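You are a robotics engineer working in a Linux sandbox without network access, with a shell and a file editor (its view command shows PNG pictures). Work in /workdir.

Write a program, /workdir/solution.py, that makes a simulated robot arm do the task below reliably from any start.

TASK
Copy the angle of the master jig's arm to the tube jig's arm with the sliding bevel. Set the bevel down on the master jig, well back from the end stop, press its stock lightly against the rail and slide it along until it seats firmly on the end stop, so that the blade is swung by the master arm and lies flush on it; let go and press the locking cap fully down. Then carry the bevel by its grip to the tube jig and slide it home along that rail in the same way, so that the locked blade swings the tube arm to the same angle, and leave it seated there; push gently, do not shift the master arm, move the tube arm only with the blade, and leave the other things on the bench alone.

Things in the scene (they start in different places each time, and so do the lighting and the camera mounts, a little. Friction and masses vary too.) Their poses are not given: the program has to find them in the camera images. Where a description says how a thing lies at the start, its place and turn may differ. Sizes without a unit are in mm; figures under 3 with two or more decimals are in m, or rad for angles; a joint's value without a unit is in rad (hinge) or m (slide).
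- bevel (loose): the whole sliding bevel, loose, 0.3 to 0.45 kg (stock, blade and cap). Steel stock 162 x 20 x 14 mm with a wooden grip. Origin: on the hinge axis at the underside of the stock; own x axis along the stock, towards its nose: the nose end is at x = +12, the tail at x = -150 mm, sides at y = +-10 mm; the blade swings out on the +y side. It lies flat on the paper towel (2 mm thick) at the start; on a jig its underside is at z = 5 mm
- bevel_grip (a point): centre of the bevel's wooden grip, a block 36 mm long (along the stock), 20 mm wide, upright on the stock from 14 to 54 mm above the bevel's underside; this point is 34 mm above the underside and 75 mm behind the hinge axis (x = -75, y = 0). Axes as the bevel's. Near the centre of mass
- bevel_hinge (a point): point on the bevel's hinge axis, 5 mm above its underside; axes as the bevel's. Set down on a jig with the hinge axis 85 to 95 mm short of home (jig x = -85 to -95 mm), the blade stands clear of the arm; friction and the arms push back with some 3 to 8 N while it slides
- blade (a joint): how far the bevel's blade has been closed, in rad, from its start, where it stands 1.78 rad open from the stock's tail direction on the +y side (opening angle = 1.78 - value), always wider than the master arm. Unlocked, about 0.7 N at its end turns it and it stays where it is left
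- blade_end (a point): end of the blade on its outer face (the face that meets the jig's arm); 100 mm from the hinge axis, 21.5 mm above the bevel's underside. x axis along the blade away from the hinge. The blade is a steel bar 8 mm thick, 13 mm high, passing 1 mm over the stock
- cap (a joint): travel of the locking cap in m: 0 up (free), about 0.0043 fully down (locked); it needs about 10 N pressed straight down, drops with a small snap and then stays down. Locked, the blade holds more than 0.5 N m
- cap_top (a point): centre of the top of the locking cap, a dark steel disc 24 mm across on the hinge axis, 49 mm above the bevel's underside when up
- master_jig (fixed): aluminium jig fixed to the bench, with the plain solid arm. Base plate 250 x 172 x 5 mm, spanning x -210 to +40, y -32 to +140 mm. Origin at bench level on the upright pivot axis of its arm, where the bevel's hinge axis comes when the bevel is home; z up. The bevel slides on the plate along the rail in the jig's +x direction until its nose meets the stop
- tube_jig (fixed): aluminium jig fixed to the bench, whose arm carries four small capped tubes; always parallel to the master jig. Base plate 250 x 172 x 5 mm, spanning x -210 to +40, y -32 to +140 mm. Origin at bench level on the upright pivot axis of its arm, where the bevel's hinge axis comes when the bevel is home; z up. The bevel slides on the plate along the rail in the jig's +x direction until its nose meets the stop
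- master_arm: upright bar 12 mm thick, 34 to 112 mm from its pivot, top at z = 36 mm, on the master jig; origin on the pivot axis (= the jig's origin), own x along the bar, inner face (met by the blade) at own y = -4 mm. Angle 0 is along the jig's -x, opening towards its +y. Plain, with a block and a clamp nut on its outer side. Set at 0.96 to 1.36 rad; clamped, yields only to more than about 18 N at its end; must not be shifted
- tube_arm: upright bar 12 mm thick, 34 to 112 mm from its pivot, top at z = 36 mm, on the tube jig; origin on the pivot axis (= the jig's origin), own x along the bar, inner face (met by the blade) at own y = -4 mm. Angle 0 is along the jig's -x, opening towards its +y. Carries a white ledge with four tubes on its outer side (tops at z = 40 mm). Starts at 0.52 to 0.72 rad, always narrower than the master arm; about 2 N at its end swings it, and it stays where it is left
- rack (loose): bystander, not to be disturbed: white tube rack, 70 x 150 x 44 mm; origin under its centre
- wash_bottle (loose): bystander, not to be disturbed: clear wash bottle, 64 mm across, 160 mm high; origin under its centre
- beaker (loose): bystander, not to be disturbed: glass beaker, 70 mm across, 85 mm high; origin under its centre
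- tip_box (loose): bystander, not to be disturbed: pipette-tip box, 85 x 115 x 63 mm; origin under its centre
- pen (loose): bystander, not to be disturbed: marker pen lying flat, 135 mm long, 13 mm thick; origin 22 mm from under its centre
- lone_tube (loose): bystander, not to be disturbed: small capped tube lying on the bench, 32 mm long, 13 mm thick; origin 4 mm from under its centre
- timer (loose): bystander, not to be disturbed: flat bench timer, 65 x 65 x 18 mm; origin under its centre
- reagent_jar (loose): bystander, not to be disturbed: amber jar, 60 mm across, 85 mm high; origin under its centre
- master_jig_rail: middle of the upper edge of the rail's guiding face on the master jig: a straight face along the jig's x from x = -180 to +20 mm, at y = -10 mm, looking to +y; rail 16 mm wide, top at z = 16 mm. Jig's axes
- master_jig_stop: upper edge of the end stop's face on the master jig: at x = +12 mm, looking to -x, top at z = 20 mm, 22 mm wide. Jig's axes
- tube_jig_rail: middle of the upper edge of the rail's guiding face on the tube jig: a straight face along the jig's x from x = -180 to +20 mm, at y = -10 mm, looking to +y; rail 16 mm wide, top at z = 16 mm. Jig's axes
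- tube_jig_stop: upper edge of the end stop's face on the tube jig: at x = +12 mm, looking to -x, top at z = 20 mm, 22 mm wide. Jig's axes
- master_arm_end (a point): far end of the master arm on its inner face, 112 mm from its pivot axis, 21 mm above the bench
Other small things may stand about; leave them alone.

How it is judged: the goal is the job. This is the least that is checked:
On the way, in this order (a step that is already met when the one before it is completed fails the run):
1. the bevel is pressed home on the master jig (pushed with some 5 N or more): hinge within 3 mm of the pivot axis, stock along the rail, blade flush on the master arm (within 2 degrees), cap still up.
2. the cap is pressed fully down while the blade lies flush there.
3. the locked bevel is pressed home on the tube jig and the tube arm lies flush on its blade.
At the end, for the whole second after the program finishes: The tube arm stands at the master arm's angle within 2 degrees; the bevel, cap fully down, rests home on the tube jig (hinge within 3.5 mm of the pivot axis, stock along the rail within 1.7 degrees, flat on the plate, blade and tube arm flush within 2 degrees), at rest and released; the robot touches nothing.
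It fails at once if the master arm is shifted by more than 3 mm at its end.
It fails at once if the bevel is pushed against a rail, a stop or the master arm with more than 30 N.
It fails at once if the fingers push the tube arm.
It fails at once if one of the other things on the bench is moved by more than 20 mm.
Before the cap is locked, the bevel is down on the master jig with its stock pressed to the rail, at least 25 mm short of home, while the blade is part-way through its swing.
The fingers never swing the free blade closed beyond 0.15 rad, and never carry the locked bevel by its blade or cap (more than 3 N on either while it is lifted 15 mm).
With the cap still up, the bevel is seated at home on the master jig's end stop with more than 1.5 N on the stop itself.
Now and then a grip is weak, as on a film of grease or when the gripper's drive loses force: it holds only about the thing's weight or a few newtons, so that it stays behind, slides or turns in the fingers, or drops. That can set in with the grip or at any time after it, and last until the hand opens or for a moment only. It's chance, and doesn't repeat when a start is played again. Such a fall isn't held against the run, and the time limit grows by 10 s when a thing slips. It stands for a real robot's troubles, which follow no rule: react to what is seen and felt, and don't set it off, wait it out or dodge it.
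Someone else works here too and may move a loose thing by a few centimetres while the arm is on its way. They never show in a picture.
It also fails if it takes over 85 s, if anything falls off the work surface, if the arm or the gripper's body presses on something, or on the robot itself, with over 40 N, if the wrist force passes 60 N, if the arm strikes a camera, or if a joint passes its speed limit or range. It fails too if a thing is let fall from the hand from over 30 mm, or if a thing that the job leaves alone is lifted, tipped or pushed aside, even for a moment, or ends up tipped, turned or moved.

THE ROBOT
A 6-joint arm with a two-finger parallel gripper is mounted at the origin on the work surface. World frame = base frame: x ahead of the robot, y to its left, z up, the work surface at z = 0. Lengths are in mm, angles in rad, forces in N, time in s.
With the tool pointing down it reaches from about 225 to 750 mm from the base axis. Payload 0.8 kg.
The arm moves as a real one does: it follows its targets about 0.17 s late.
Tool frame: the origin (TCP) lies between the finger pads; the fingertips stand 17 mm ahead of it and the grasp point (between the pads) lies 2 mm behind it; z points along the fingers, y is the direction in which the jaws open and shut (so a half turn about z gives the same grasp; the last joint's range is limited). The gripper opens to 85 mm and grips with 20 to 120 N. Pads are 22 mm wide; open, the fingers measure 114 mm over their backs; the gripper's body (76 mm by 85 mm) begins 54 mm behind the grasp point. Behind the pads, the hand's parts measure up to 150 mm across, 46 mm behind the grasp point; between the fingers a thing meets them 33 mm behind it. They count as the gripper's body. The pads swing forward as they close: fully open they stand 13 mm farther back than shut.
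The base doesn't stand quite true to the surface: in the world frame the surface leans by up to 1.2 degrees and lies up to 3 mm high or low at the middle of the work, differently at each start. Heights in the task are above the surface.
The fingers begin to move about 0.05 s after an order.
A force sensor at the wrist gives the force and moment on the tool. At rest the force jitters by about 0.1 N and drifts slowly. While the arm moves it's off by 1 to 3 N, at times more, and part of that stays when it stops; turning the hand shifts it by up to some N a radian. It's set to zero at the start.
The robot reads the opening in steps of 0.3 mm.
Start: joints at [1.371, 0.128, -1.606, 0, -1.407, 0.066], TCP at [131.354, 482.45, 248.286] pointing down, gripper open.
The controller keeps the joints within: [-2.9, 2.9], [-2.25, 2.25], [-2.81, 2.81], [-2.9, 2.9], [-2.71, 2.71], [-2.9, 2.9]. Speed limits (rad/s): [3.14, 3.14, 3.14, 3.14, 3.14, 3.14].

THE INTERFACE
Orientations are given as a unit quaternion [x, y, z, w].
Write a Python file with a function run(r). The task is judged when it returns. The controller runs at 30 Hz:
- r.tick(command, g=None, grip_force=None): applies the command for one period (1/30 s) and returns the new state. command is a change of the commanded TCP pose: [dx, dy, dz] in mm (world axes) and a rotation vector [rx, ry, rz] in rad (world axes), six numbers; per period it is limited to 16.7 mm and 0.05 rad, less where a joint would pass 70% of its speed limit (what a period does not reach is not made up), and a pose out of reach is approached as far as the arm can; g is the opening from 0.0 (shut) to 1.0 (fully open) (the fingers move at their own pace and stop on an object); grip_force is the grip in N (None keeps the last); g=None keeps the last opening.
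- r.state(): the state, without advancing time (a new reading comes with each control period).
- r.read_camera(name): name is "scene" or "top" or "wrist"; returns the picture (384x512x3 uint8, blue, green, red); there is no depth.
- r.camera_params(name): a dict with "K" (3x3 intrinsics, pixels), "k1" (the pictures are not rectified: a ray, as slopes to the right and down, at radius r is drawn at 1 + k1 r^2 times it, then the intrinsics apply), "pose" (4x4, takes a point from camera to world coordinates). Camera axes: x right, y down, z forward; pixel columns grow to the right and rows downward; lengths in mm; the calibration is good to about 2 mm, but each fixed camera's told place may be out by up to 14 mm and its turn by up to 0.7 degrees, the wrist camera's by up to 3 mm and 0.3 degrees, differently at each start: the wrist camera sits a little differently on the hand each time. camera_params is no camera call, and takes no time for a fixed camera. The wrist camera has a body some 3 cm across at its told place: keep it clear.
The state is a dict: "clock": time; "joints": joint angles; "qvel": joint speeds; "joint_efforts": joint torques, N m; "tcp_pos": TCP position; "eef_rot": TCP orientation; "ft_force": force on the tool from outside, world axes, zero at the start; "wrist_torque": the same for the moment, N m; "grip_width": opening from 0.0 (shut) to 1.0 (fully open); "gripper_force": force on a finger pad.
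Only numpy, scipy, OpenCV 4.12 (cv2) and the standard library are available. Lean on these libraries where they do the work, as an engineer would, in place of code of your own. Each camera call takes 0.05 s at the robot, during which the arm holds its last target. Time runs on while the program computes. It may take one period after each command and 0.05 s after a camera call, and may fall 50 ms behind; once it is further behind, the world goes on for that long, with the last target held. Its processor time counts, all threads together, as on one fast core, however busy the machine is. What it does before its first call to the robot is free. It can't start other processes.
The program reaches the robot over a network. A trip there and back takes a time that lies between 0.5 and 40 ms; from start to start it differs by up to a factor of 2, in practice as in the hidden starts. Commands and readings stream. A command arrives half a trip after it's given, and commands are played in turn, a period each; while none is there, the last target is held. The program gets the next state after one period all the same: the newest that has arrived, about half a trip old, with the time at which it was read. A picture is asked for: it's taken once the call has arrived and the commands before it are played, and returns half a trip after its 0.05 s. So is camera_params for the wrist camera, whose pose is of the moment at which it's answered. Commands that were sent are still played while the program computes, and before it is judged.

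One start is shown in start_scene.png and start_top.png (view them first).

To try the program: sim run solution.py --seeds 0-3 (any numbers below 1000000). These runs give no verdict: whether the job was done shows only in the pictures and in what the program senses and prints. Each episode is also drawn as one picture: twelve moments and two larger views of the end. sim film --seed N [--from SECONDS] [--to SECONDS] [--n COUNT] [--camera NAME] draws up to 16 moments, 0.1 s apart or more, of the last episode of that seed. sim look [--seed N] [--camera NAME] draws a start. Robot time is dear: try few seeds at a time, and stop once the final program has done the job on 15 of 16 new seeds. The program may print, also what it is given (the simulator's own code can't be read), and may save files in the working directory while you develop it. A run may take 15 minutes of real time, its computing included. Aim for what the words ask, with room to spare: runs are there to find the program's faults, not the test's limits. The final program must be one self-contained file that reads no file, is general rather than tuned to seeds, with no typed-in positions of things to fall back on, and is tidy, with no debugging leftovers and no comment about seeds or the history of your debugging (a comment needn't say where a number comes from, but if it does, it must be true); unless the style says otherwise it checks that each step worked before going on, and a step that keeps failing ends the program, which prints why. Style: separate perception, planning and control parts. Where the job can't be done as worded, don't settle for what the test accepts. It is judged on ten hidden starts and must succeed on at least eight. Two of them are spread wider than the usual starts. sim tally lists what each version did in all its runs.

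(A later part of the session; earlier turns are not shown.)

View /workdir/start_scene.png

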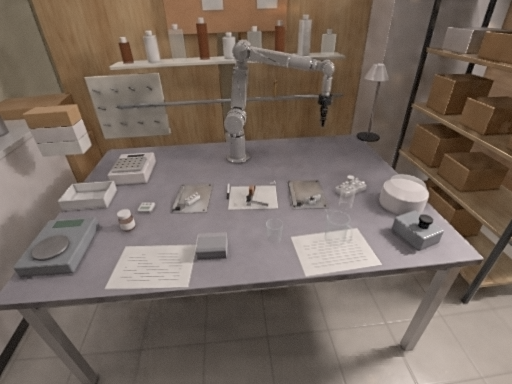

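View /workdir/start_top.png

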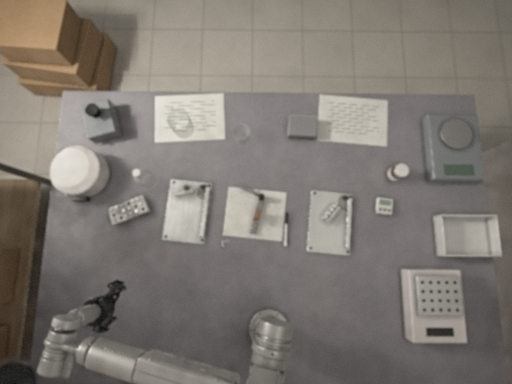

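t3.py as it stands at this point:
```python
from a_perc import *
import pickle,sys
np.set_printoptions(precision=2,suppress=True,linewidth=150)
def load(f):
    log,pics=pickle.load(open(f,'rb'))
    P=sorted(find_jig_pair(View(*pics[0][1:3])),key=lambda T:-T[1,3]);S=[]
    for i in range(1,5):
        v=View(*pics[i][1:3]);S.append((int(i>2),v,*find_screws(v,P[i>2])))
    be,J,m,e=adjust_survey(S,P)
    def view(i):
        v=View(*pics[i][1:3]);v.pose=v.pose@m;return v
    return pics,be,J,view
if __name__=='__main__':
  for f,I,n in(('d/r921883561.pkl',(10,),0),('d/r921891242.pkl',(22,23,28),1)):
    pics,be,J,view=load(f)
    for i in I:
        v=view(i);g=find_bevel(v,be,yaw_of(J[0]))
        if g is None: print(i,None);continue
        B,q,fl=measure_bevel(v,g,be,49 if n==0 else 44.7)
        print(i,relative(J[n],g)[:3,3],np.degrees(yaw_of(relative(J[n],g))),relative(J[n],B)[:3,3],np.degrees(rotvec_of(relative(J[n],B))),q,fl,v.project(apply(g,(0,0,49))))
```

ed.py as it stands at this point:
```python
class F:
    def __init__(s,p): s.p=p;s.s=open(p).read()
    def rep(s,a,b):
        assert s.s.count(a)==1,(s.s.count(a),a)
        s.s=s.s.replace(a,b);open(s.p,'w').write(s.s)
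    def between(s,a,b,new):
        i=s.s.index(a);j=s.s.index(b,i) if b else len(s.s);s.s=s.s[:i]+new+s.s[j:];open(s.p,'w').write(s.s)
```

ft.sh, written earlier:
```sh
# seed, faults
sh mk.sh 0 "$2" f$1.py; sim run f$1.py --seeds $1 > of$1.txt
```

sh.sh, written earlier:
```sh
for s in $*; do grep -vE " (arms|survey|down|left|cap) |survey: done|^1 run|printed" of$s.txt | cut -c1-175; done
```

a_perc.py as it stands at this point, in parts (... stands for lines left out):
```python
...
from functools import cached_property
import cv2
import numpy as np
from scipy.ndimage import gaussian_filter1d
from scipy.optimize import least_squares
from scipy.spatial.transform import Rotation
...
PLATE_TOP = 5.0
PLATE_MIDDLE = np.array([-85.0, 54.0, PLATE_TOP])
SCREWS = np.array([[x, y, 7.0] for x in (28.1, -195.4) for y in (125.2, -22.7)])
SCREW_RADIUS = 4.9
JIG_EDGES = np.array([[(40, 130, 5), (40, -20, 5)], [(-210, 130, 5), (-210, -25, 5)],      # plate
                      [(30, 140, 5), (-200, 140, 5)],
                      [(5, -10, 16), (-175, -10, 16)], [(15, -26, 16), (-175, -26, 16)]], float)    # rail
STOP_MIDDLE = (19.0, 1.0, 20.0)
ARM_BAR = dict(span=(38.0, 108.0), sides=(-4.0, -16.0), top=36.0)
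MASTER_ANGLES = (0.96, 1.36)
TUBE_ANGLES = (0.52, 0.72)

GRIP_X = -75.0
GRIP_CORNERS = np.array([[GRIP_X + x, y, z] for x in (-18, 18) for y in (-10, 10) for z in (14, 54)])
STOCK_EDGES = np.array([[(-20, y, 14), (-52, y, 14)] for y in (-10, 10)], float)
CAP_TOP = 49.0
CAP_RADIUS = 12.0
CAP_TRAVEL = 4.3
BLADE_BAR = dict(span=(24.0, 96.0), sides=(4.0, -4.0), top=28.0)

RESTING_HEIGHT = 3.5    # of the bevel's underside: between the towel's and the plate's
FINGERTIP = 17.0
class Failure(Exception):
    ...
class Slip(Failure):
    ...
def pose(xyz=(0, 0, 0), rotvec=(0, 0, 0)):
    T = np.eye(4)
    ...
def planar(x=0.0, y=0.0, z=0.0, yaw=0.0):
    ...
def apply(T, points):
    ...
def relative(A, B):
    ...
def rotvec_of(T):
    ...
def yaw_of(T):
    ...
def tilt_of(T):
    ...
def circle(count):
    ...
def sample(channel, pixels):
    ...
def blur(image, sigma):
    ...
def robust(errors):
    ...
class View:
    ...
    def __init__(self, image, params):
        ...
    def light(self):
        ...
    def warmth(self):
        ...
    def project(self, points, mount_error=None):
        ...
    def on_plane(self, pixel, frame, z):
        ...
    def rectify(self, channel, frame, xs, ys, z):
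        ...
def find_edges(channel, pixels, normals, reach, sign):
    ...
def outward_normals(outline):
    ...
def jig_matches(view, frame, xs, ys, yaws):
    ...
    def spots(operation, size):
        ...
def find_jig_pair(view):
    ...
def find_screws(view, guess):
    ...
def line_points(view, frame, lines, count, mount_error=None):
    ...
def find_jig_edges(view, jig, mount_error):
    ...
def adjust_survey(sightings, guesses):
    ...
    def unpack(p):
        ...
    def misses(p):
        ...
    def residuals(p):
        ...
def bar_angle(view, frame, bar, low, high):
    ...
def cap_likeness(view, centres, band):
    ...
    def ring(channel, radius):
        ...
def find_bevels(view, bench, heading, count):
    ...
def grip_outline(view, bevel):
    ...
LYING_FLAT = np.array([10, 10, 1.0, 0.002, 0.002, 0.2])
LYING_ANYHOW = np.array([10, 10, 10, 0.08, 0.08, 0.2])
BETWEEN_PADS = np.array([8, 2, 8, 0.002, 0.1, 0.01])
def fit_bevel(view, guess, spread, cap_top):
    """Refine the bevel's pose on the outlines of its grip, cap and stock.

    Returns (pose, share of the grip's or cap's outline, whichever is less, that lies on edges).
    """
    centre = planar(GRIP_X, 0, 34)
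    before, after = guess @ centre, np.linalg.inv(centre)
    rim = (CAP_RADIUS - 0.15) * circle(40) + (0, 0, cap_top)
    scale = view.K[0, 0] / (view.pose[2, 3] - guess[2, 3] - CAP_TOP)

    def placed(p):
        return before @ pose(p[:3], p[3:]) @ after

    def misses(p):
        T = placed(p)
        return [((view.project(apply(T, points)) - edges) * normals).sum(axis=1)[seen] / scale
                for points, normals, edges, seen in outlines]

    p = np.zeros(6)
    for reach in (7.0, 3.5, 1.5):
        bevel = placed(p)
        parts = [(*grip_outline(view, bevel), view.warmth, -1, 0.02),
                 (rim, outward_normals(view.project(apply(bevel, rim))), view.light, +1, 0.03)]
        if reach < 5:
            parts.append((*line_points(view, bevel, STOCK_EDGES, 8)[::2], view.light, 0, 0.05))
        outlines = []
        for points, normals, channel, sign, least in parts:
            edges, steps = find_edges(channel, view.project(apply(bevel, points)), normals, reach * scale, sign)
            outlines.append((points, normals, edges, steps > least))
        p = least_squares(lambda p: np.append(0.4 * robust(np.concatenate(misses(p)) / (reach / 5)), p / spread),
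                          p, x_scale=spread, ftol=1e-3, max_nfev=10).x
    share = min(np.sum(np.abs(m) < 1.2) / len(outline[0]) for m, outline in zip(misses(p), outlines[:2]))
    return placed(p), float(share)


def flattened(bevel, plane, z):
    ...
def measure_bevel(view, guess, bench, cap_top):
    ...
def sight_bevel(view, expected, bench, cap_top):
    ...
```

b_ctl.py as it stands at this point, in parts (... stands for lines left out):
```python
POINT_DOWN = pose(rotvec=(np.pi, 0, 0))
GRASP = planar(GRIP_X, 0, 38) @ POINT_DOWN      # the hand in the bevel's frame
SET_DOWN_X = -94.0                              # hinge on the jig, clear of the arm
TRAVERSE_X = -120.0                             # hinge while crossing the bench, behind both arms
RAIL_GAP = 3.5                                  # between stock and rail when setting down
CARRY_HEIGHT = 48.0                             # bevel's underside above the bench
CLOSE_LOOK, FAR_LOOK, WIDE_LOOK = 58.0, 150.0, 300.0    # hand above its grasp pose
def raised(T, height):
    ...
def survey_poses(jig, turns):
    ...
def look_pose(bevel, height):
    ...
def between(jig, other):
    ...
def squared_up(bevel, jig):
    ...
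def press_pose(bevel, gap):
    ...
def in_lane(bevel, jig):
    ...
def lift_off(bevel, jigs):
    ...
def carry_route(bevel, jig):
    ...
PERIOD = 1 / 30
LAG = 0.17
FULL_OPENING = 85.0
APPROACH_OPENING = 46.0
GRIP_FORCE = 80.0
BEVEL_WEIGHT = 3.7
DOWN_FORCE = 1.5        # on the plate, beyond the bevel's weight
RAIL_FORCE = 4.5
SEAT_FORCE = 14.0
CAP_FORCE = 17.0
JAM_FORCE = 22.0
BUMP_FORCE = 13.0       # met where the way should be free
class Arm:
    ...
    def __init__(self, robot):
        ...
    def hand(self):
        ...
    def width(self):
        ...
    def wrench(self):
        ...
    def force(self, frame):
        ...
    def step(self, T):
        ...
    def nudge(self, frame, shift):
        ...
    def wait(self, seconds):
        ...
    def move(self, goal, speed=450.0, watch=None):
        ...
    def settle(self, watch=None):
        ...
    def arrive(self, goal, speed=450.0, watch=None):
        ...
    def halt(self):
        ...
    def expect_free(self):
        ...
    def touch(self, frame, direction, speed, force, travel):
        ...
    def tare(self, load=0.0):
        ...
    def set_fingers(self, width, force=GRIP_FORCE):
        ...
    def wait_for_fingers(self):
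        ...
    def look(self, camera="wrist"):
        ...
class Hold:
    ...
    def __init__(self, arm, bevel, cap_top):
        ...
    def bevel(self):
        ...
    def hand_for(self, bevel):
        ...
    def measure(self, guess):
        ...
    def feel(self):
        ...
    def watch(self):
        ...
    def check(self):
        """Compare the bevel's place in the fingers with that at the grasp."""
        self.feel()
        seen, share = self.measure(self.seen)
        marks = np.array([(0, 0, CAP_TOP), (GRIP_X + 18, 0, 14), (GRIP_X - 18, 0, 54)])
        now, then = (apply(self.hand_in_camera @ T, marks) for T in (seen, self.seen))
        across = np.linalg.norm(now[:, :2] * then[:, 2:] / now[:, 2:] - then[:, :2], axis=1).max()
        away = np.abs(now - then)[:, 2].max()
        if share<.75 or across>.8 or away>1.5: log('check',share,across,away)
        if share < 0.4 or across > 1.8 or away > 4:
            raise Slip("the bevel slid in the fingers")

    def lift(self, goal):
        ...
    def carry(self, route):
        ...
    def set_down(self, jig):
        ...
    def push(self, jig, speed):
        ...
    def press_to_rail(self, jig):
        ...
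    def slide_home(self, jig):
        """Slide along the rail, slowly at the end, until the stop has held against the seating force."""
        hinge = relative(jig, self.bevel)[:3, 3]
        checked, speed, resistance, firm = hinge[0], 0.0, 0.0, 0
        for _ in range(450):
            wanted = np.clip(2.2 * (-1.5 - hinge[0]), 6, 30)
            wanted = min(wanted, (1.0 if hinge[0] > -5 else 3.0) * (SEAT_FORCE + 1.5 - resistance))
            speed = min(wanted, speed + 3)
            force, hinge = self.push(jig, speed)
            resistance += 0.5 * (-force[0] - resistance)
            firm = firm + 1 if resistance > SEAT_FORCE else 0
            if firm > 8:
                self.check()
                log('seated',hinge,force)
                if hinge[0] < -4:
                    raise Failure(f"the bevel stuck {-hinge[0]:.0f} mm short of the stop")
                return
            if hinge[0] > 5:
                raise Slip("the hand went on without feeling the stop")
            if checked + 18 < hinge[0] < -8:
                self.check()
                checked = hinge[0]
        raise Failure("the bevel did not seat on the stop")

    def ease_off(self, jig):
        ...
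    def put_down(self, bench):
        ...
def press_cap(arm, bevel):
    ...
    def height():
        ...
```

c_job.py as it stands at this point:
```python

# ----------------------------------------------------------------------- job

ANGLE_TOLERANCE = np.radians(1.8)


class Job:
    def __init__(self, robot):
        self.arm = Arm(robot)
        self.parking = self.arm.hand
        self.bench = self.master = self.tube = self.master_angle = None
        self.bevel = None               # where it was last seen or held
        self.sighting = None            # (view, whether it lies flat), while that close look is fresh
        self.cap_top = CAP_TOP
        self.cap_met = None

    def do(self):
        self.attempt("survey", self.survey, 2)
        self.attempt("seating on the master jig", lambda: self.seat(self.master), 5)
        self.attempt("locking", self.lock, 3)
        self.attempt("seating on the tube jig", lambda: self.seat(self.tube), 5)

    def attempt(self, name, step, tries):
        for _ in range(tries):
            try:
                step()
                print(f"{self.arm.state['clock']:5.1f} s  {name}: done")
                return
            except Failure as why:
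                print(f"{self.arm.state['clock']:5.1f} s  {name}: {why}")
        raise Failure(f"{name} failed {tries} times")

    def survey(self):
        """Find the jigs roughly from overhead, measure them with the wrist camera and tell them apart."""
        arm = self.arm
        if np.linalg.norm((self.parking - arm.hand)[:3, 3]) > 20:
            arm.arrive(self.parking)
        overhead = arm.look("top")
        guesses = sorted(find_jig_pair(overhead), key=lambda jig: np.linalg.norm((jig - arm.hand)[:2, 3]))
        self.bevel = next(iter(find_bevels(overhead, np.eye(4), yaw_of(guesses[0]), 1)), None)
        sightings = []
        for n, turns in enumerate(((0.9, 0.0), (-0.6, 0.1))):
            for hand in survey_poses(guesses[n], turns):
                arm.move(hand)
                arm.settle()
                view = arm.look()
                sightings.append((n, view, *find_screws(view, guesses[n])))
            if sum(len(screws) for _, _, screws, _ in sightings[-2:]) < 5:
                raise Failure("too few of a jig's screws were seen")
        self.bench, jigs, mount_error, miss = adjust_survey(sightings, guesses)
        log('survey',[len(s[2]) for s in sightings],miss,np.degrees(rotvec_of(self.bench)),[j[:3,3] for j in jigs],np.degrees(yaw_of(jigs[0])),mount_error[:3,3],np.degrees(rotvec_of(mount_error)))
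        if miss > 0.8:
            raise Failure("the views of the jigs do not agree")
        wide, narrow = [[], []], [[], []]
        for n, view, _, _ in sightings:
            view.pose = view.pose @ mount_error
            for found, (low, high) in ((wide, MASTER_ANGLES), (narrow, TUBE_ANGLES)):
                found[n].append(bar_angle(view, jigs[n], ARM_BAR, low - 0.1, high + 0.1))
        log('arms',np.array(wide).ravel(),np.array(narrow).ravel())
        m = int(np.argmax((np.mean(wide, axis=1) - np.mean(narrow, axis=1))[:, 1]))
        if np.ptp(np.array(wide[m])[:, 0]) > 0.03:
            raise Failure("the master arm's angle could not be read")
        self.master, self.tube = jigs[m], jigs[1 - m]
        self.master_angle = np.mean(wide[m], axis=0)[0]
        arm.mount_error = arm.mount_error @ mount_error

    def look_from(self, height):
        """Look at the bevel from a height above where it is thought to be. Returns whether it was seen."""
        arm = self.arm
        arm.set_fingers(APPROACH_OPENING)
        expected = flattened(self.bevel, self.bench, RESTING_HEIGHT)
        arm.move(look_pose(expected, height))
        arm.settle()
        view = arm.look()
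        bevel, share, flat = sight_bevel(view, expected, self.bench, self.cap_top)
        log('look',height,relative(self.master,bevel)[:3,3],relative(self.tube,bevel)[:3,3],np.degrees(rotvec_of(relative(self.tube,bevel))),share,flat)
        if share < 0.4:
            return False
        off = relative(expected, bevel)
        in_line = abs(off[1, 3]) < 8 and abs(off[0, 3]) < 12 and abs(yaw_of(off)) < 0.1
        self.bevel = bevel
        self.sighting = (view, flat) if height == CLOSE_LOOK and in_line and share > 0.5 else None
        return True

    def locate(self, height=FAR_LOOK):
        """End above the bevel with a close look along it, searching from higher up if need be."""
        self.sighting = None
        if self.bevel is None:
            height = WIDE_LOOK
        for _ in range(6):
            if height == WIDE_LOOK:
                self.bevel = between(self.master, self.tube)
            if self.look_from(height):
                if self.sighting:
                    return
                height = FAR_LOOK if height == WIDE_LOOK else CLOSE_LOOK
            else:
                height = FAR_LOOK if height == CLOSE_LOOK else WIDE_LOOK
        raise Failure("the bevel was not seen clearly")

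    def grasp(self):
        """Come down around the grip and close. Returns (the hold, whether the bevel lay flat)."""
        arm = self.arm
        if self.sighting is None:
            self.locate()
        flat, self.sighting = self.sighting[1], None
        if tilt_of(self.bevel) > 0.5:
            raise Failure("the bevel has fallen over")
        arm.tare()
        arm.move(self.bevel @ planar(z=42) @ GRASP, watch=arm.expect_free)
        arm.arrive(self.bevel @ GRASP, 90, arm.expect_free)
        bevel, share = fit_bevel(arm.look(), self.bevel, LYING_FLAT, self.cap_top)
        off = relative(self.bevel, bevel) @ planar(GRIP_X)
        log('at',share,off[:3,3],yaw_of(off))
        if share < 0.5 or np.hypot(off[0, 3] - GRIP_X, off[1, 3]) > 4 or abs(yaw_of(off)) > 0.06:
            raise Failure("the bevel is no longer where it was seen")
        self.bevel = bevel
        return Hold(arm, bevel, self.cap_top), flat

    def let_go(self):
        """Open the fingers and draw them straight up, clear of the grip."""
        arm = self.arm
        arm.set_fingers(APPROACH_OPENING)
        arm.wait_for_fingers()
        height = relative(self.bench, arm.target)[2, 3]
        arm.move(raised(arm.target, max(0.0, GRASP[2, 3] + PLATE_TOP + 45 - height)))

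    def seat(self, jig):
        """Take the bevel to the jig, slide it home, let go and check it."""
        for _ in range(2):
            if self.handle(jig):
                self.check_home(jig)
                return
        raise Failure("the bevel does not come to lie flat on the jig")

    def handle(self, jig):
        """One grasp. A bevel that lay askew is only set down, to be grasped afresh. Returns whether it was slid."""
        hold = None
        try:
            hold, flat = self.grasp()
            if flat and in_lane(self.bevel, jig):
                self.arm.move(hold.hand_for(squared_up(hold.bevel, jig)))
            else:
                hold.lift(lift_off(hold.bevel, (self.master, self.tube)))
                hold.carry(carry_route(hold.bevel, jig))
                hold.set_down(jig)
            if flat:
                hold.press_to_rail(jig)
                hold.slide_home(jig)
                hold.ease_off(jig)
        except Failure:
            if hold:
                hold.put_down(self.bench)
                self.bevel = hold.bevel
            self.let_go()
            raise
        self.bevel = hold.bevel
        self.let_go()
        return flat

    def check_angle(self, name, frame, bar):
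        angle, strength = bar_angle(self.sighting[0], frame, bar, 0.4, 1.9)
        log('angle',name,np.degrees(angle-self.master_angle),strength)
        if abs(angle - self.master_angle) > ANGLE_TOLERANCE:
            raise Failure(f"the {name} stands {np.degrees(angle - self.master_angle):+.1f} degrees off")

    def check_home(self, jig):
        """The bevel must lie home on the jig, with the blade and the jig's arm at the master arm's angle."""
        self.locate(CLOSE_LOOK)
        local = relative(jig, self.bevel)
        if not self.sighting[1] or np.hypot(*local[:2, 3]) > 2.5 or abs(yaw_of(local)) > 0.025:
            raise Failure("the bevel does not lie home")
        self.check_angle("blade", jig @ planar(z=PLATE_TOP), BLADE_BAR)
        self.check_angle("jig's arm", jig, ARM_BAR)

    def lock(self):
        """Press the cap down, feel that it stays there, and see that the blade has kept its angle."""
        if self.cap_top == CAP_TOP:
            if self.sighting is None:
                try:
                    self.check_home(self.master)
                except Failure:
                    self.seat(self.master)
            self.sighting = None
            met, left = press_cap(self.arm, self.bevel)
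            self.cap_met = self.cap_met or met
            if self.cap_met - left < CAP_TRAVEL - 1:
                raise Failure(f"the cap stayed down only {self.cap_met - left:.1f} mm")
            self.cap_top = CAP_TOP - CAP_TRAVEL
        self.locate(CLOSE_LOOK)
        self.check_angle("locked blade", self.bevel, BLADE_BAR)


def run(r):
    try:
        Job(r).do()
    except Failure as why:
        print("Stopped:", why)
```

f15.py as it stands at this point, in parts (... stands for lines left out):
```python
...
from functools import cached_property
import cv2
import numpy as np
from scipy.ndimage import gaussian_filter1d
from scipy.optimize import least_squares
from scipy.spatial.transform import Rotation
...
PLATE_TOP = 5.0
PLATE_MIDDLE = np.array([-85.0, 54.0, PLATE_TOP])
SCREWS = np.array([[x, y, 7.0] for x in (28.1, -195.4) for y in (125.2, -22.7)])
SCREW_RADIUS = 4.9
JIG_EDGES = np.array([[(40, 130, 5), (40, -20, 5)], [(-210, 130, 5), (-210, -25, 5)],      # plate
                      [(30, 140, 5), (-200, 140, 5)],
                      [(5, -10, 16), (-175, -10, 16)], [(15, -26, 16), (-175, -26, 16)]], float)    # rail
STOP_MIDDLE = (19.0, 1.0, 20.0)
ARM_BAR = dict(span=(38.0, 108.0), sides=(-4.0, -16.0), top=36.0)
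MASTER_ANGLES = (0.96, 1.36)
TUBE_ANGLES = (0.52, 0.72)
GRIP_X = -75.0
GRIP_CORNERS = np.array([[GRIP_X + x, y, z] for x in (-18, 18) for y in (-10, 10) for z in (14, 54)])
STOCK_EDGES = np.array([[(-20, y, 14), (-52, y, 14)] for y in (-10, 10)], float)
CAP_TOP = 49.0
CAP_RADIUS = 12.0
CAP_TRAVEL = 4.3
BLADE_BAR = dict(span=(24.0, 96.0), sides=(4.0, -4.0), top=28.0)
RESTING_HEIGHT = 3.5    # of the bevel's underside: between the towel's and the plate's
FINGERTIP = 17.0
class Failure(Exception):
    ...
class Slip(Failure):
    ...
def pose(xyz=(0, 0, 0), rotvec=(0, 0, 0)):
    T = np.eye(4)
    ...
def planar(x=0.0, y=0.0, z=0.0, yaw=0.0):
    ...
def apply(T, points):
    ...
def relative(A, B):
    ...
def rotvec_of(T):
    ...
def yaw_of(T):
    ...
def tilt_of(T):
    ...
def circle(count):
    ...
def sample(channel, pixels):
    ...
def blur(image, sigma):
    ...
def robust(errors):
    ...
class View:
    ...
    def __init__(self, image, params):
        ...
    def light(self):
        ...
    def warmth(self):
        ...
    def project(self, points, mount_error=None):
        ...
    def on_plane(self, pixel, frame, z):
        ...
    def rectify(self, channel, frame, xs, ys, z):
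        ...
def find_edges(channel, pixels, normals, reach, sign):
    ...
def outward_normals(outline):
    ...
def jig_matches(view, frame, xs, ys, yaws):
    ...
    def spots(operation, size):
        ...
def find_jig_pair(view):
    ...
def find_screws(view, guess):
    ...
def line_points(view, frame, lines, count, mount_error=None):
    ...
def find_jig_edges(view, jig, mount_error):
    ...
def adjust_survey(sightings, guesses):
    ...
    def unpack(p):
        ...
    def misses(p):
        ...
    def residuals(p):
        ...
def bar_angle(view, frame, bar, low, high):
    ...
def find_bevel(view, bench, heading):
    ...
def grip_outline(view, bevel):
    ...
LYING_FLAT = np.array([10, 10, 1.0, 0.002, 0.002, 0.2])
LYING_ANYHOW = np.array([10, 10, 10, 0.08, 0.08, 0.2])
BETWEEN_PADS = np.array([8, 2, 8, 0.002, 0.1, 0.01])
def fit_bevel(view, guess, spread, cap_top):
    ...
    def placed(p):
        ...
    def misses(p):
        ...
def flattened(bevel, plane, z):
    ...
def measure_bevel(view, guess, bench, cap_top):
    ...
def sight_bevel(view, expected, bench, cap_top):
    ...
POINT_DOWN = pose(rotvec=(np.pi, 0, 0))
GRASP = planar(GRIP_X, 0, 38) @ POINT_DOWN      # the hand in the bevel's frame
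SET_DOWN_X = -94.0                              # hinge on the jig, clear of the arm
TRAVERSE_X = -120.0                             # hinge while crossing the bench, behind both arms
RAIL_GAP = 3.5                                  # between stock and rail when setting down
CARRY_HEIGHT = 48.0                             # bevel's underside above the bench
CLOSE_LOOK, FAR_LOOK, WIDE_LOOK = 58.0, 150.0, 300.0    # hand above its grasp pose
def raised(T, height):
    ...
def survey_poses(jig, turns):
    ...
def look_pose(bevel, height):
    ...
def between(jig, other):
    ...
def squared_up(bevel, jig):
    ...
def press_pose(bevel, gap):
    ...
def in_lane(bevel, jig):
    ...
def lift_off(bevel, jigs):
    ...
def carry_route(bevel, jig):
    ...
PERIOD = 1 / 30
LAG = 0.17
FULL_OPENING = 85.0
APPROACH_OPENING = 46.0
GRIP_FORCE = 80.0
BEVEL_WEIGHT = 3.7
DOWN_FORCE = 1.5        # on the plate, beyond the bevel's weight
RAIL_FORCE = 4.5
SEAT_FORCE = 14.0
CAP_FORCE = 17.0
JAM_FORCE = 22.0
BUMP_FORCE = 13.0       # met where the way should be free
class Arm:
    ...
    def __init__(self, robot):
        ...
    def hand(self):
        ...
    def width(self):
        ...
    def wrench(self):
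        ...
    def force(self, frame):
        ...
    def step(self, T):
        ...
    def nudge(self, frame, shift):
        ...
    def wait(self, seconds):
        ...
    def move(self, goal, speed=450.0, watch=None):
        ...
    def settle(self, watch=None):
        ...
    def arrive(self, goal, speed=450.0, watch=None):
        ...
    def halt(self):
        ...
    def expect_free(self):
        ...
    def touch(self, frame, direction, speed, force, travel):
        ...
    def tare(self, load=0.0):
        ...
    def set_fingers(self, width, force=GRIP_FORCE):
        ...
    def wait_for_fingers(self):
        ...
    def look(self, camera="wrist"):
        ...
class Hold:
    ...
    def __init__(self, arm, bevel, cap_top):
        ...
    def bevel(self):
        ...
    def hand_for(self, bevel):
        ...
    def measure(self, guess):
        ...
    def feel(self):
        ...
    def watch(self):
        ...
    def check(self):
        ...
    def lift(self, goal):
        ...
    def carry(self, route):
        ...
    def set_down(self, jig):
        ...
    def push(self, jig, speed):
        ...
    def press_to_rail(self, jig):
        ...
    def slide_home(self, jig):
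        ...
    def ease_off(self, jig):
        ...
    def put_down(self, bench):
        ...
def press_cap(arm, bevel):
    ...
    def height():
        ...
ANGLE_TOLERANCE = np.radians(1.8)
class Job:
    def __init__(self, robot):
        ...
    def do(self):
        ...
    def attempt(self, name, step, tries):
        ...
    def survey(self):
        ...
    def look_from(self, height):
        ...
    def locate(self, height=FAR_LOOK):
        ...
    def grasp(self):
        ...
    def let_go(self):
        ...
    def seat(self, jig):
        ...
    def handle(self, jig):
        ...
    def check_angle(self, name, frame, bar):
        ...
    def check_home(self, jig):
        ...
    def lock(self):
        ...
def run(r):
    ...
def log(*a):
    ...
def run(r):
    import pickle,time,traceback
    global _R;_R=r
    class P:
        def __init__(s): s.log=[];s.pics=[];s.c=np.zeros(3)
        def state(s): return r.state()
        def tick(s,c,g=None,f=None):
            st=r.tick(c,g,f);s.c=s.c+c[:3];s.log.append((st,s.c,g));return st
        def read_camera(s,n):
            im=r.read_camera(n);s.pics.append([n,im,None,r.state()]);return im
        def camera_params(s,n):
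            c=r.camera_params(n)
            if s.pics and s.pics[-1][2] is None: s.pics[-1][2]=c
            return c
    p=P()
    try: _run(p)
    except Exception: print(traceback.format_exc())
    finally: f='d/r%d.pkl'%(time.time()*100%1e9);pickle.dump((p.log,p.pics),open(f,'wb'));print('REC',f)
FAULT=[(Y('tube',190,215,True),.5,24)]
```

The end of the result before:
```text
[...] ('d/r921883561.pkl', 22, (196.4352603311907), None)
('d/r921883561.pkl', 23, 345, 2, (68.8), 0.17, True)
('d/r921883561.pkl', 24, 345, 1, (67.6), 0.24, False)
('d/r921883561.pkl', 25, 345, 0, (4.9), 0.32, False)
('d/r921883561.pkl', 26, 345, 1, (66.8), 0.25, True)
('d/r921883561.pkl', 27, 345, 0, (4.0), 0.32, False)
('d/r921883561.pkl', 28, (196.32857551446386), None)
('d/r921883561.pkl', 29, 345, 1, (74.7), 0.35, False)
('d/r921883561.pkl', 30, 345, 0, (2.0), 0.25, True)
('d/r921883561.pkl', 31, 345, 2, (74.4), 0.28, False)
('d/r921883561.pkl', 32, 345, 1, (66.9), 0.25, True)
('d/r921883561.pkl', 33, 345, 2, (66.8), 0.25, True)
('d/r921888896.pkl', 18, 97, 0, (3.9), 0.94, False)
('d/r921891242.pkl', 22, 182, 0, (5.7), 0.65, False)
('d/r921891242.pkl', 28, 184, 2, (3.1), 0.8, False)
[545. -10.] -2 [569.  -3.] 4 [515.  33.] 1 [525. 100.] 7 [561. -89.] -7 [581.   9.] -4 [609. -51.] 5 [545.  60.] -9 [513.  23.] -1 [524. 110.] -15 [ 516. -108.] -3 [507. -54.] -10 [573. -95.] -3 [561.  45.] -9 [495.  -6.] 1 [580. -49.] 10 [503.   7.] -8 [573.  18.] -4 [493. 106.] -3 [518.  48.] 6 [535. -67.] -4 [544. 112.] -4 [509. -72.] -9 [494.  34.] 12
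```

```bash
cd /workdir; cat > t6.py <<'E'
from t3 import *
import a_perc,glob
from multiprocessing import Pool
def one(f):
    pics,be,J,view=load(f);v=view(len(pics)-1)
    for j in J:
        B=j@planar(z=5)
        if np.linalg.norm((v.pose-B)[:2,3])>40: continue
        F,q=fit_bevel(v,B,np.array([3,3,.01,.001,.001,.02]),44.7)
        sc=v.K[0,0]/(v.pose[2,3]-F[2,3]-44.7)
        rim=12*circle(40)+(0,0,44.7);p=v.project(apply(F,rim));n=outward_normals(p);e,s=find_edges(v.light,p,n,3,1);g=((e-p)*n).sum(1)/sc
        x=least_squares(lambda x:n@x[:2]+x[2]-g,[0,0,0],loss='soft_l1',f_scale=.2).x
        pts,n=grip_outline(v,F);p=v.project(apply(F,pts));e,s=find_edges(v.warmth,p,n,5,-1);g=((e-p)*n).sum(1)/sc
        L,_=fit_bevel(v,B,LYING_ANYHOW,44.7);r=relative(B,L)
        return [12+x[2],x[0],x[1],np.median(g[n[:,1]<-.8]),np.median(g[n[:,1]>.8]),np.median(g[abs(n[:,0])>.8]),*r[:3,3],*np.degrees(rotvec_of(r))]
R=np.array([r for r in Pool(4).map(one,sorted(glob.glob('d/r*.pkl'))[1:]) if r]);print(len(R),np.median(R,0),'\n',R.std(0))
E
OPENBLAS_NUM_THREADS=1 python3 t6.py
```

```text
23 [11.95  0.08 -0.24 -1.37 -0.11 -0.46 -2.26  0.31 -4.35  0.45  3.14 -0.29] 
 [0.11 0.08 0.11 0.24 0.19 0.11 0.5  0.36 0.72 0.31 0.44 0.14]
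```

```bash
cd /workdir; python3 - <<'E'
from ed import F
a=F('a_perc.py')
a.rep("GRIP_CORNERS = np.array([[GRIP_X + x, y, z] for x in (-18, 18) for y in (-10, 10) for z in (14, 54)])",
"""# The grip as it shows in a picture: a little smaller than the block, whose edges are rounded.
GRIP_CORNERS = np.array([[GRIP_X + x, y, z] for x in (-17.5, 17.3) for y in (-9.6, 9.6) for z in (15.5, 53.5)])""")
a.rep("(CAP_RADIUS - 0.15) * circle(40)","CAP_RADIUS * circle(40)")
E
OPENBLAS_NUM_THREADS=1 python3 t6.py
```

```text
23 [11.97  0.08 -0.32 -0.4   0.57 -0.11 -0.43  0.43 -0.53  0.34  1.4  -0.2 ] 
 [0.12 0.07 0.1  0.19 0.25 0.08 0.39 0.36 0.66 0.32 0.42 0.11]
```

```bash
cd /workdir; sed -i 's/(-17.5, 17.3) for y in (-9.6, 9.6) for z in (15.5, 53.5)/(-18, 17.2) for y in (-9.55, 9.55) for z in (15.8, 53.8)/' a_perc.py; OPENBLAS_NUM_THREADS=1 python3 t6.py
python3 - <<'E'
from ed import F
b,c=F('b_ctl.py'),F('c_job.py')
b.rep("across > 1.8 or away > 4","across > 1.0 or away > 2.7")
b.rep("if share<.75 or across>.8 or away>1.5","if share<.75 or across>.6 or away>1.4")
b.rep('''                    raise Failure(f"the bevel stuck {-hinge[0]:.0f} mm short of the stop")
''','''                    raise Failure(f"the bevel stuck {-hinge[0]:.0f} mm short of the stop")
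                if abs(hinge[2] - PLATE_TOP) > 2.8:
                    raise Slip("the bevel did not lie flat against the stop")
''')
c.between("    def look_from(","    def grasp(",'''    def look_from(self, expected, height):
        """Look for the bevel from a height above where it is expected. Returns whether it was seen."""
        arm = self.arm
        arm.set_fingers(APPROACH_OPENING)
        expected = flattened(expected, self.bench, RESTING_HEIGHT)
        arm.move(look_pose(expected, height))
        arm.settle()
        view = arm.look()
        bevel, share, flat = sight_bevel(view, expected, self.bench, self.cap_top)
        log('look',height,relative(self.master,bevel)[:3,3],relative(self.tube,bevel)[:3,3],np.degrees(rotvec_of(relative(self.tube,bevel))),share,flat)
        if share < 0.4:
            return False
        off = relative(expected, flattened(bevel, self.bench, RESTING_HEIGHT))
        in_line = abs(off[1, 3]) < 8 and abs(off[0, 3]) < 12 and abs(yaw_of(off)) < 0.1
        self.bevel = bevel
        self.sighting = (view, flat) if height == CLOSE_LOOK and in_line and share > 0.5 else None
        return True

    def locate(self, near=False):
        """End above the bevel with a close look along it; search from higher up unless it is known to be near."""
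        self.sighting = None
        for _ in range(4):
            if not near:
                self.search()
            near = self.look_from(self.bevel, CLOSE_LOOK)
            if self.sighting:
                return
        raise Failure("the bevel was not seen clearly")

    def search(self):
        places = [] if self.bevel is None else [(self.bevel, FAR_LOOK), (self.bevel, WIDE_LOOK)]
        for expected, height in places + [(between(self.master, self.tube), WIDE_LOOK)]:
            if self.look_from(expected, height) and (height == FAR_LOOK or self.look_from(self.bevel, FAR_LOOK)):
                return
        raise Failure("the bevel was not found")

''')
c.s=c.s.replace("self.locate(CLOSE_LOOK)","self.locate(near=True)");open('c_job.py','w').write(c.s)
E
sh ft.sh 21 "(Y('master',-52,-40,False),.5,24)" & sh ft.sh 14 "(Y('master',-16,-7,True),.5,24)" & sh ft.sh 15 "(Y('tube',190,215,True),.5,24)" & sh ft.sh 16 "(Y('master',-95,-80,False),.5,24)" & wait; sh sh.sh 21 14 15 16
```

```text
23 [11.95  0.09 -0.12 -0.34  0.11  0.   -0.41  0.36 -1.36  0.39  1.27 -0.22] 
 [0.11 0.07 0.11 0.21 0.19 0.09 0.4  0.35 0.68 0.31 0.41 0.11]
seed 21: ran (66.47 s, 0.7 s of it while the program computed)
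  peaks (forces smoothed over 0.04 s; joint_speed as a share of its limit): {'wrist_N': 20.48, 'joint_speed': 0.37}
       9.8 look 150.0 [ -32.12 -237.95    3.14] [-42.72 354.66   3.14] [ 0.04  0.   -6.86] 0.925 True
       10.8 look 58.0 [ -32.   -237.86    3.22] [-42.59 354.75   3.22] [ 0.03  0.   -6.98] 0.9 True
       12.3 at 1.0 [-75.62   0.24  -1.26] 0.001
       12.9 held 18.891 1.0 [74.11  0.   40.09] [73.15 -0.4  41.92] [ 0.01  1.39 -0.05] [-1.26  1.68  7.77]
       13.6 check 0.985 2.709 10.098
       13.8 put_down 9.049 4.763
     15.7 s  seating on the master jig: the bevel slid in the fingers
       16.9 look 150.0 [ -32.17 -237.11    3.81] [-42.77 355.5    3.81] [ 0.08  0.   -7.02] 0.775 True
       18.0 look 58.0 [ -32.43 -236.66    3.35] [-43.02 355.95   3.35] [ 0.02  0.01 -6.95] 0.95 True
       19.4 at 0.975 [-75.62   0.03  -1.37] 0.001
       20.0 held 18.891 0.986 [74.1   0.   40.21] [72.93 -0.44 42.29] [-0.    1.54 -0.05] [-1.19  1.45  7.75]
     24.1 s  seating on the master jig: the bevel left the fingers
       25.3 look 150.0 [-135.91   14.96    3.95] [-146.51  607.57    3.95] [0.02 0.03 4.26] 0.95 True
       26.5 look 58.0 [-135.42   15.27    5.18] [-146.02  607.88    5.18] [-0.    0.03  4.4 ] 0.9 True
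       28.0 at 0.975 [-75.25   0.02  -0.15] 0.004
       28.6 held 18.891 0.972 [74.43  0.   38.95] [73.34 -0.31 41.06] [-0.03  1.7   0.1 ] [-0.75 -0.28  6.54]
       38.8 check 0.95 0.345 1.423
       38.8 seated [-0.21  0.23  4.27] [-15.21   4.73   6.49]
       40.7 look 58.0 [0.65 0.29 5.17] [ -9.94 592.9    5.17] [ 0.01  0.03 -0.05] 0.925 True
       40.7 angle blade 0.458 1.256
       40.7 angle jig's arm 0.229 1.054
     40.7 s  seating on the master jig: done
       46.8 look 58.0 [0.6  0.36 4.97] [ -9.99 592.97   4.97] [ 0.02  0.01 -0.11] 0.85 True
       46.8 angle locked blade -0.458 1.17
     46.8 s  locking: done
       48.4 at 0.9 [-75.38   0.02  -0.08] 0.003
       49.0 held 18.891 0.986 [74.63  0.   38.85] [73.62 -0.2  40.52] [-0.05  1.56  0.01] [-2.71 -0.03  8.65]
       63.1 seated [0.41 0.15 4.31] [-15.13   4.75   4.85]
       65.1 look 58.0 [  11.38 -592.28    5.16] [0.78 0.33 5.16] [ 0.04  0.02 -0.18] 0.875 True
       65.1 angle blade 0.458 1.122
       65.1 angle jig's arm 0.0 1.165
     65.1 s  seating on the tube jig: done
    REC d/r921936352.pkl
seed 21 drawn, picture: /workdir/pics/film_60_21.png
seed 14: ran (63.76 s, 2.53 s of it while the program computed)
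  peaks (forces smoothed over 0.04 s; joint_speed as a share of its limit): {'wrist_N': 19.48, 'joint_speed': 0.37}
       9.7 look 150.0 [ -49.36 -226.61    3.79] [-40.68 344.79   3.79] [ 0.01  0.01 -0.36] 0.725 True
       10.7 look 58.0 [ -49.81 -227.08    3.21] [-41.14 344.32   3.21] [ 0.03  0.03 -0.98] 0.875 True
       12.2 at 0.95 [-75.71   0.04  -0.89] 0.003
       12.8 held 18.891 0.985 [74.09  0.   39.24] [72.87  0.01 41.64] [ 0.02  1.53 -0.08] [-0.86 -0.57  6.81]
       24.4 seated [-0.29  0.29  4.74] [-15.07   3.96   6.2 ]
       26.3 look 58.0 [0.34 0.03 4.89] [  9.01 571.43   4.89] [ 0.01  0.03 -0.11] 0.925 True
       26.3 angle blade 0.0 1.073
       26.3 angle jig's arm 0.0 1.154
     26.3 s  seating on the master jig: done
       32.6 look 58.0 [0.53 0.11 5.25] [  9.21 571.51   5.25] [ 0.    0.02 -0.14] 0.95 True
       32.6 angle locked blade -0.688 1.06
     32.6 s  locking: done
       34.1 at 0.9 [-75.42  -0.17  -0.26] 0.004
       34.7 held 18.891 0.975 [74.55  0.   38.54] [73.06  0.05 40.9 ] [0.01 1.78 0.05] [-2.34  1.69  7.08]
     38.6 s  seating on the tube jig: the bevel left the fingers
       39.7 look 150.0 [-120.66 -108.18   24.68] [-111.98  463.22   24.68] [-15.65  -3.33  -2.35] 0.382 False
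       41.1 look 300.0 [-132.87  -95.64  -19.68] [-124.19  475.76  -19.68] [-6.53  5.97  6.4 ] 0.475 False
       42.5 look 150.0 [-139.95  -89.42  -36.74] [-131.27  481.98  -36.74] [-0.05 10.58  8.89] 0.5 False
       43.5 look 58.0 [-134.49  -90.83  -20.17] [-125.82  480.57  -20.17] [-2.34  6.1   7.76] 0.465 False
       44.2 look 58.0 [-134.41  -90.44  -19.77] [-125.74  480.96  -19.77] [-2.02  6.08  7.58] 0.419 False
       44.6 look 58.0 [-134.17  -90.58  -18.91] [-125.49  480.82  -18.91] [-2.1   6.09  7.42] 0.442 False
       45.1 look 58.0 [-127.93  -89.13    2.21] [-119.26  482.27    2.21] [-0.03 -0.01  6.61] 0.404 True
     45.5 s  seating on the tube jig: the bevel was not seen clearly
       46.6 look 150.0 [-137.53  -90.15  -29.25] [-128.85  481.25  -29.25] [-1.03  9.46  8.53] 0.462 False
       47.7 look 58.0 [-134.81  -91.08  -20.58] [-126.13  480.32  -20.58] [-2.78  6.46  7.71] 0.409 False
       48.3 look 58.0 [-134.38  -90.33  -19.48] [-125.7   481.07  -19.48] [-2.08  6.01  7.73] 0.465 False
       48.8 look 58.0 [-135.07  -90.43  -21.63] [-126.39  480.97  -21.63] [-1.96  6.38  7.58] 0.422 False
       49.2 look 58.0 [-135.25  -90.2   -21.82] [-126.58  481.2   -21.82] [-1.54  6.87  7.62] 0.442 False
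     49.6 s  seating on the tube jig: the bevel was not seen clearly
       50.8 look 150.0 [-134.75  -90.69  -21.18] [-126.08  480.71  -21.18] [-2.    6.88  8.63] 0.5 False
       51.9 look 58.0 [-125.77  -98.82    3.83] [-117.09  472.58    3.83] [ 0.01 -0.   -1.67] 0.4 True
       52.8 look 58.0 [-118.48 -100.08   30.53] [-109.81  471.32   30.53] [ -2.66 -12.54   0.44] 0.333 False
       54.0 look 150.0 [-131.36  -97.03  -13.42] [-122.68  474.37  -13.42] [-10.52   4.4    6.38] 0.433 False
       55.1 look 58.0 [-134.5   -89.97  -19.39] [-125.82  481.43  -19.39] [-1.59  5.69  7.74] 0.395 False
       56.2 look 150.0 [-132.9   -93.38  -17.48] [-124.23  478.02  -17.48] [-5.73  5.15  8.12] 0.55 False
       57.4 look 58.0 [-134.74  -90.76  -20.34] [-126.07  480.64  -20.34] [-2.34  6.11  7.92] 0.444 False
     57.8 s  seating on the tube jig: the bevel was not seen clearly
       58.9 look 150.0 [-134.39  -93.37  -20.99] [-125.71  478.03  -20.99] [-5.79  6.2   8.82] 0.464 False
       60.0 look 58.0 [-135.    -90.83  -21.06] [-126.33  480.57  -21.06] [-2.34  6.58  7.66] 0.465 False
       60.7 look 58.0 [-134.51  -90.23  -19.43] [-125.83  481.17  -19.43] [-1.65  6.05  7.48] 0.422 False
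       61.1 look 58.0 [-126.12  -99.52    3.68] [-117.44  471.88    3.68] [ 0.03 -0.01 -2.25] 0.45 True
       62.0 look 58.0 [-131.93  -96.93  -14.16] [-123.26  474.47  -14.16] [-10.6    4.02   6.54] 0.391 False
     62.5 s  seating on the tube jig: the bevel was not seen clearly
    Stopped: seating on the tube jig failed 5 times
    REC d/r921936008.pkl
seed 14 drawn, picture: /workdir/pics/film_61_14.png
seed 15: ran (64.27 s, 0.57 s of it while the program computed)
  peaks (forces smoothed over 0.04 s; joint_speed as a share of its limit): {'wrist_N': 19.51, 'joint_speed': 0.37}
       9.2 look 150.0 [   7.3  -246.43    3.76] [  9.14 292.64   3.76] [ 0.01  0.02 -2.82] 0.85 True
       10.2 look 58.0 [   7.17 -246.37    2.87] [  9.01 292.7    2.87] [ 0.01  0.02 -2.88] 0.975 True
       11.7 at 0.975 [-75.38   0.17  -0.92] 0.003
       12.3 held 18.891 0.929 [74.45  0.   39.27] [72.84 -0.46 42.4 ] [0.   1.81 0.22] [-1.26 -1.4   7.38]
       24.3 check 0.901 0.462 1.421
       24.3 seated [0.65 0.05 4.41] [-14.79   4.59   6.82]
       26.1 look 58.0 [0.93 0.18 4.68] [  2.76 539.24   4.68] [-0.02  0.02  0.05] 0.95 True
       26.1 angle blade 0.458 1.063
       26.1 angle jig's arm 0.458 1.067
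     26.1 s  seating on the master jig: done
       32.3 look 58.0 [0.89 0.13 4.68] [  2.72 539.2    4.68] [-0.02  0.01 -0.04] 0.975 True
       32.3 angle locked blade -0.458 1.068
     32.3 s  locking: done
       33.8 at 0.925 [-75.03   0.24   0.1 ] 0.001
       34.4 held 18.891 0.925 [74.93  0.   38.19] [73.97 -0.35 39.84] [-0.03  1.21 -0.08] [-0.99 -0.24  7.98]
     39.4 s  seating on the tube jig: the bevel left the fingers
       40.6 look 150.0 [-121.44 -390.41    2.07] [-119.61  148.65    2.07] [ 0.04  0.01 -0.94] 0.85 True
       41.8 look 58.0 [-121.38 -388.99    1.71] [-119.55  150.07    1.71] [ 0.01  0.   -0.53] 0.85 True
       43.3 at 0.95 [-75.32   0.15  -1.61] 0.004
       43.9 held 18.891 0.956 [74.44  0.   39.97] [73.18 -0.51 42.75] [-0.03  1.73 -0.09] [-1.16 -0.67  6.03]
       44.4 check 0.95 6.671 10.171
       44.7 put_down -0.089 0.246
     45.4 s  seating on the tube jig: the bevel slid in the fingers
       46.5 look 150.0 [-121.27 -388.75    3.33] [-119.44  150.31    3.33] [ 0.02  0.01 -0.34] 0.775 True
       47.6 look 58.0 [-121.84 -388.51    1.74] [-120.    150.55    1.74] [-0.    0.01 -0.61] 0.95 True
       49.2 at 0.975 [-75.31   0.16  -1.65] 0.002
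       49.8 held 18.891 0.926 [74.44  0.   40.  ] [73.07 -0.37 43.  ] [-0.03  1.86 -0.14] [-1.24 -0.92  6.83]
       61.0 seated [0.82 0.25 4.93] [-14.68   4.41   5.2 ]
       62.9 look 58.0 [  -0.73 -538.55    5.09] [1.11 0.52 5.09] [ 0.02  0.02 -0.15] 0.95 True
       62.9 angle blade 0.688 1.058
       62.9 angle jig's arm 0.458 1.135
     62.9 s  seating on the tube jig: done
    REC d/r921935453.pkl
seed 15 drawn, picture: /workdir/pics/film_63_15.png
seed 16: ran (77.1 s, 0.65 s of it while the program computed)
  peaks (forces smoothed over 0.04 s; joint_speed as a share of its limit): {'wrist_N': 19.81, 'joint_speed': 0.37}
       9.4 look 150.0 [   4.8  -242.33    3.71] [  9.33 310.85   3.71] [0.07 0.01 6.25] 0.9 True
       10.5 look 58.0 [   4.35 -241.76    3.15] [  8.88 311.41   3.15] [0.03 0.02 6.45] 0.95 True
       12.0 at 0.975 [-75.57   0.07  -0.66] 0.002
       12.6 held 18.891 0.971 [74.15  0.   39.25] [73.2  -0.11 41.28] [ 0.    1.23 -0.07] [-0.66  0.56  6.55]
     16.8 s  seating on the master jig: the bevel left the fingers
       18.1 look 150.0 [-121.56  -39.72    3.85] [-117.03  513.46    3.85] [15.39  0.04  0.6 ] 0.788 False
       19.3 look 58.0 [-117.65  -40.35   11.85] [-113.12  512.83   11.85] [13.28 -3.15  1.34] 0.85 False
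       20.9 at 0.675 [-76.97  -1.63  -2.94] -0.016
       21.5 held 18.6 0.975 [72.61  0.   41.47] [68.5   1.29 49.37] [-0.01  4.66 -1.16] [-1.15 -2.12  7.48]
       27.0 look 150.0 [-95.6    2.13   2.97] [-91.07 555.3    2.97] [-0.01  0.01 -0.25] 0.925 True
       28.0 look 58.0 [-95.44   2.3    4.19] [-90.9  555.48   4.19] [-0.01  0.04 -0.28] 0.9 True
       29.5 at 0.95 [-74.96   0.19   0.77] 0.001
       30.1 held 18.891 0.959 [74.79  0.   37.81] [73.47  0.13 40.31] [-0.03  1.82 -0.17] [-1.29  0.49  6.63]
       33.0 check 0.973 2.147 0.503
     34.1 s  seating on the master jig: the bevel slid in the fingers
       35.2 look 150.0 [-56.84  -0.17   2.8 ] [-52.31 553.     2.8 ] [0.   0.02 0.01] 0.95 True
       36.3 look 58.0 [-56.51  -0.03   4.34] [-51.97 553.14   4.34] [ 0.    0.04 -0.04] 0.95 True
       37.8 at 0.95 [-75.19   0.13   0.71] 0.002
       38.4 held 18.891 0.972 [74.58  0.   37.88] [73.17  0.01 40.69] [-0.01  2.07 -0.15] [-0.61  0.46  5.03]
       40.0 check 0.419 13.251 23.384
     41.0 s  seating on the master jig: the bevel slid in the fingers
       42.2 look 150.0 [-56.28   0.02   2.94] [-51.75 553.2    2.94] [0.   0.02 0.17] 0.975 True
       43.4 look 58.0 [-55.57   0.03   4.76] [-51.04 553.21   4.76] [0.   0.04 0.03] 0.95 True
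       44.9 at 0.95 [-75.31   0.19   0.47] 0.001
       45.5 held 18.891 0.944 [74.53  0.   38.11] [73.07 -0.   40.87] [-0.01  1.88 -0.2 ] [-0.76  0.14  6.38]
       49.8 seated [-0.4   0.25  4.69] [-15.41   4.29   7.23]
       51.7 look 58.0 [0.49 0.1  4.77] [  5.03 553.28   4.77] [ 0.01  0.03 -0.02] 0.95 True
       51.7 angle blade -0.229 1.12
       51.7 angle jig's arm 0.0 1.234
     51.7 s  seating on the master jig: done
       58.1 look 58.0 [0.05 0.4  4.43] [  4.59 553.57   4.43] [0.   0.02 0.15] 0.925 True
       58.1 angle locked blade -0.229 1.126
     58.1 s  locking: done
       59.7 at 0.925 [-75.28   0.16   0.49] -0.004
       60.2 held 18.891 0.925 [74.69  0.   38.02] [73.15  0.19 40.8 ] [ 0.    2.01 -0.28] [-1.82  0.6   7.21]
       73.8 seated [-0.21  0.16  4.54] [-15.22   5.16   5.61]
       75.7 look 58.0 [  -4.27 -553.05    4.93] [0.27 0.12 4.93] [ 0.02  0.02 -0.2 ] 0.85 True
       75.7 angle blade 0.0 1.158
       75.7 angle jig's arm 0.0 1.212
     75.7 s  seating on the tube jig: done
    REC d/r921948507.pkl
seed 16 drawn, picture: /workdir/pics/film_62_16.png
```

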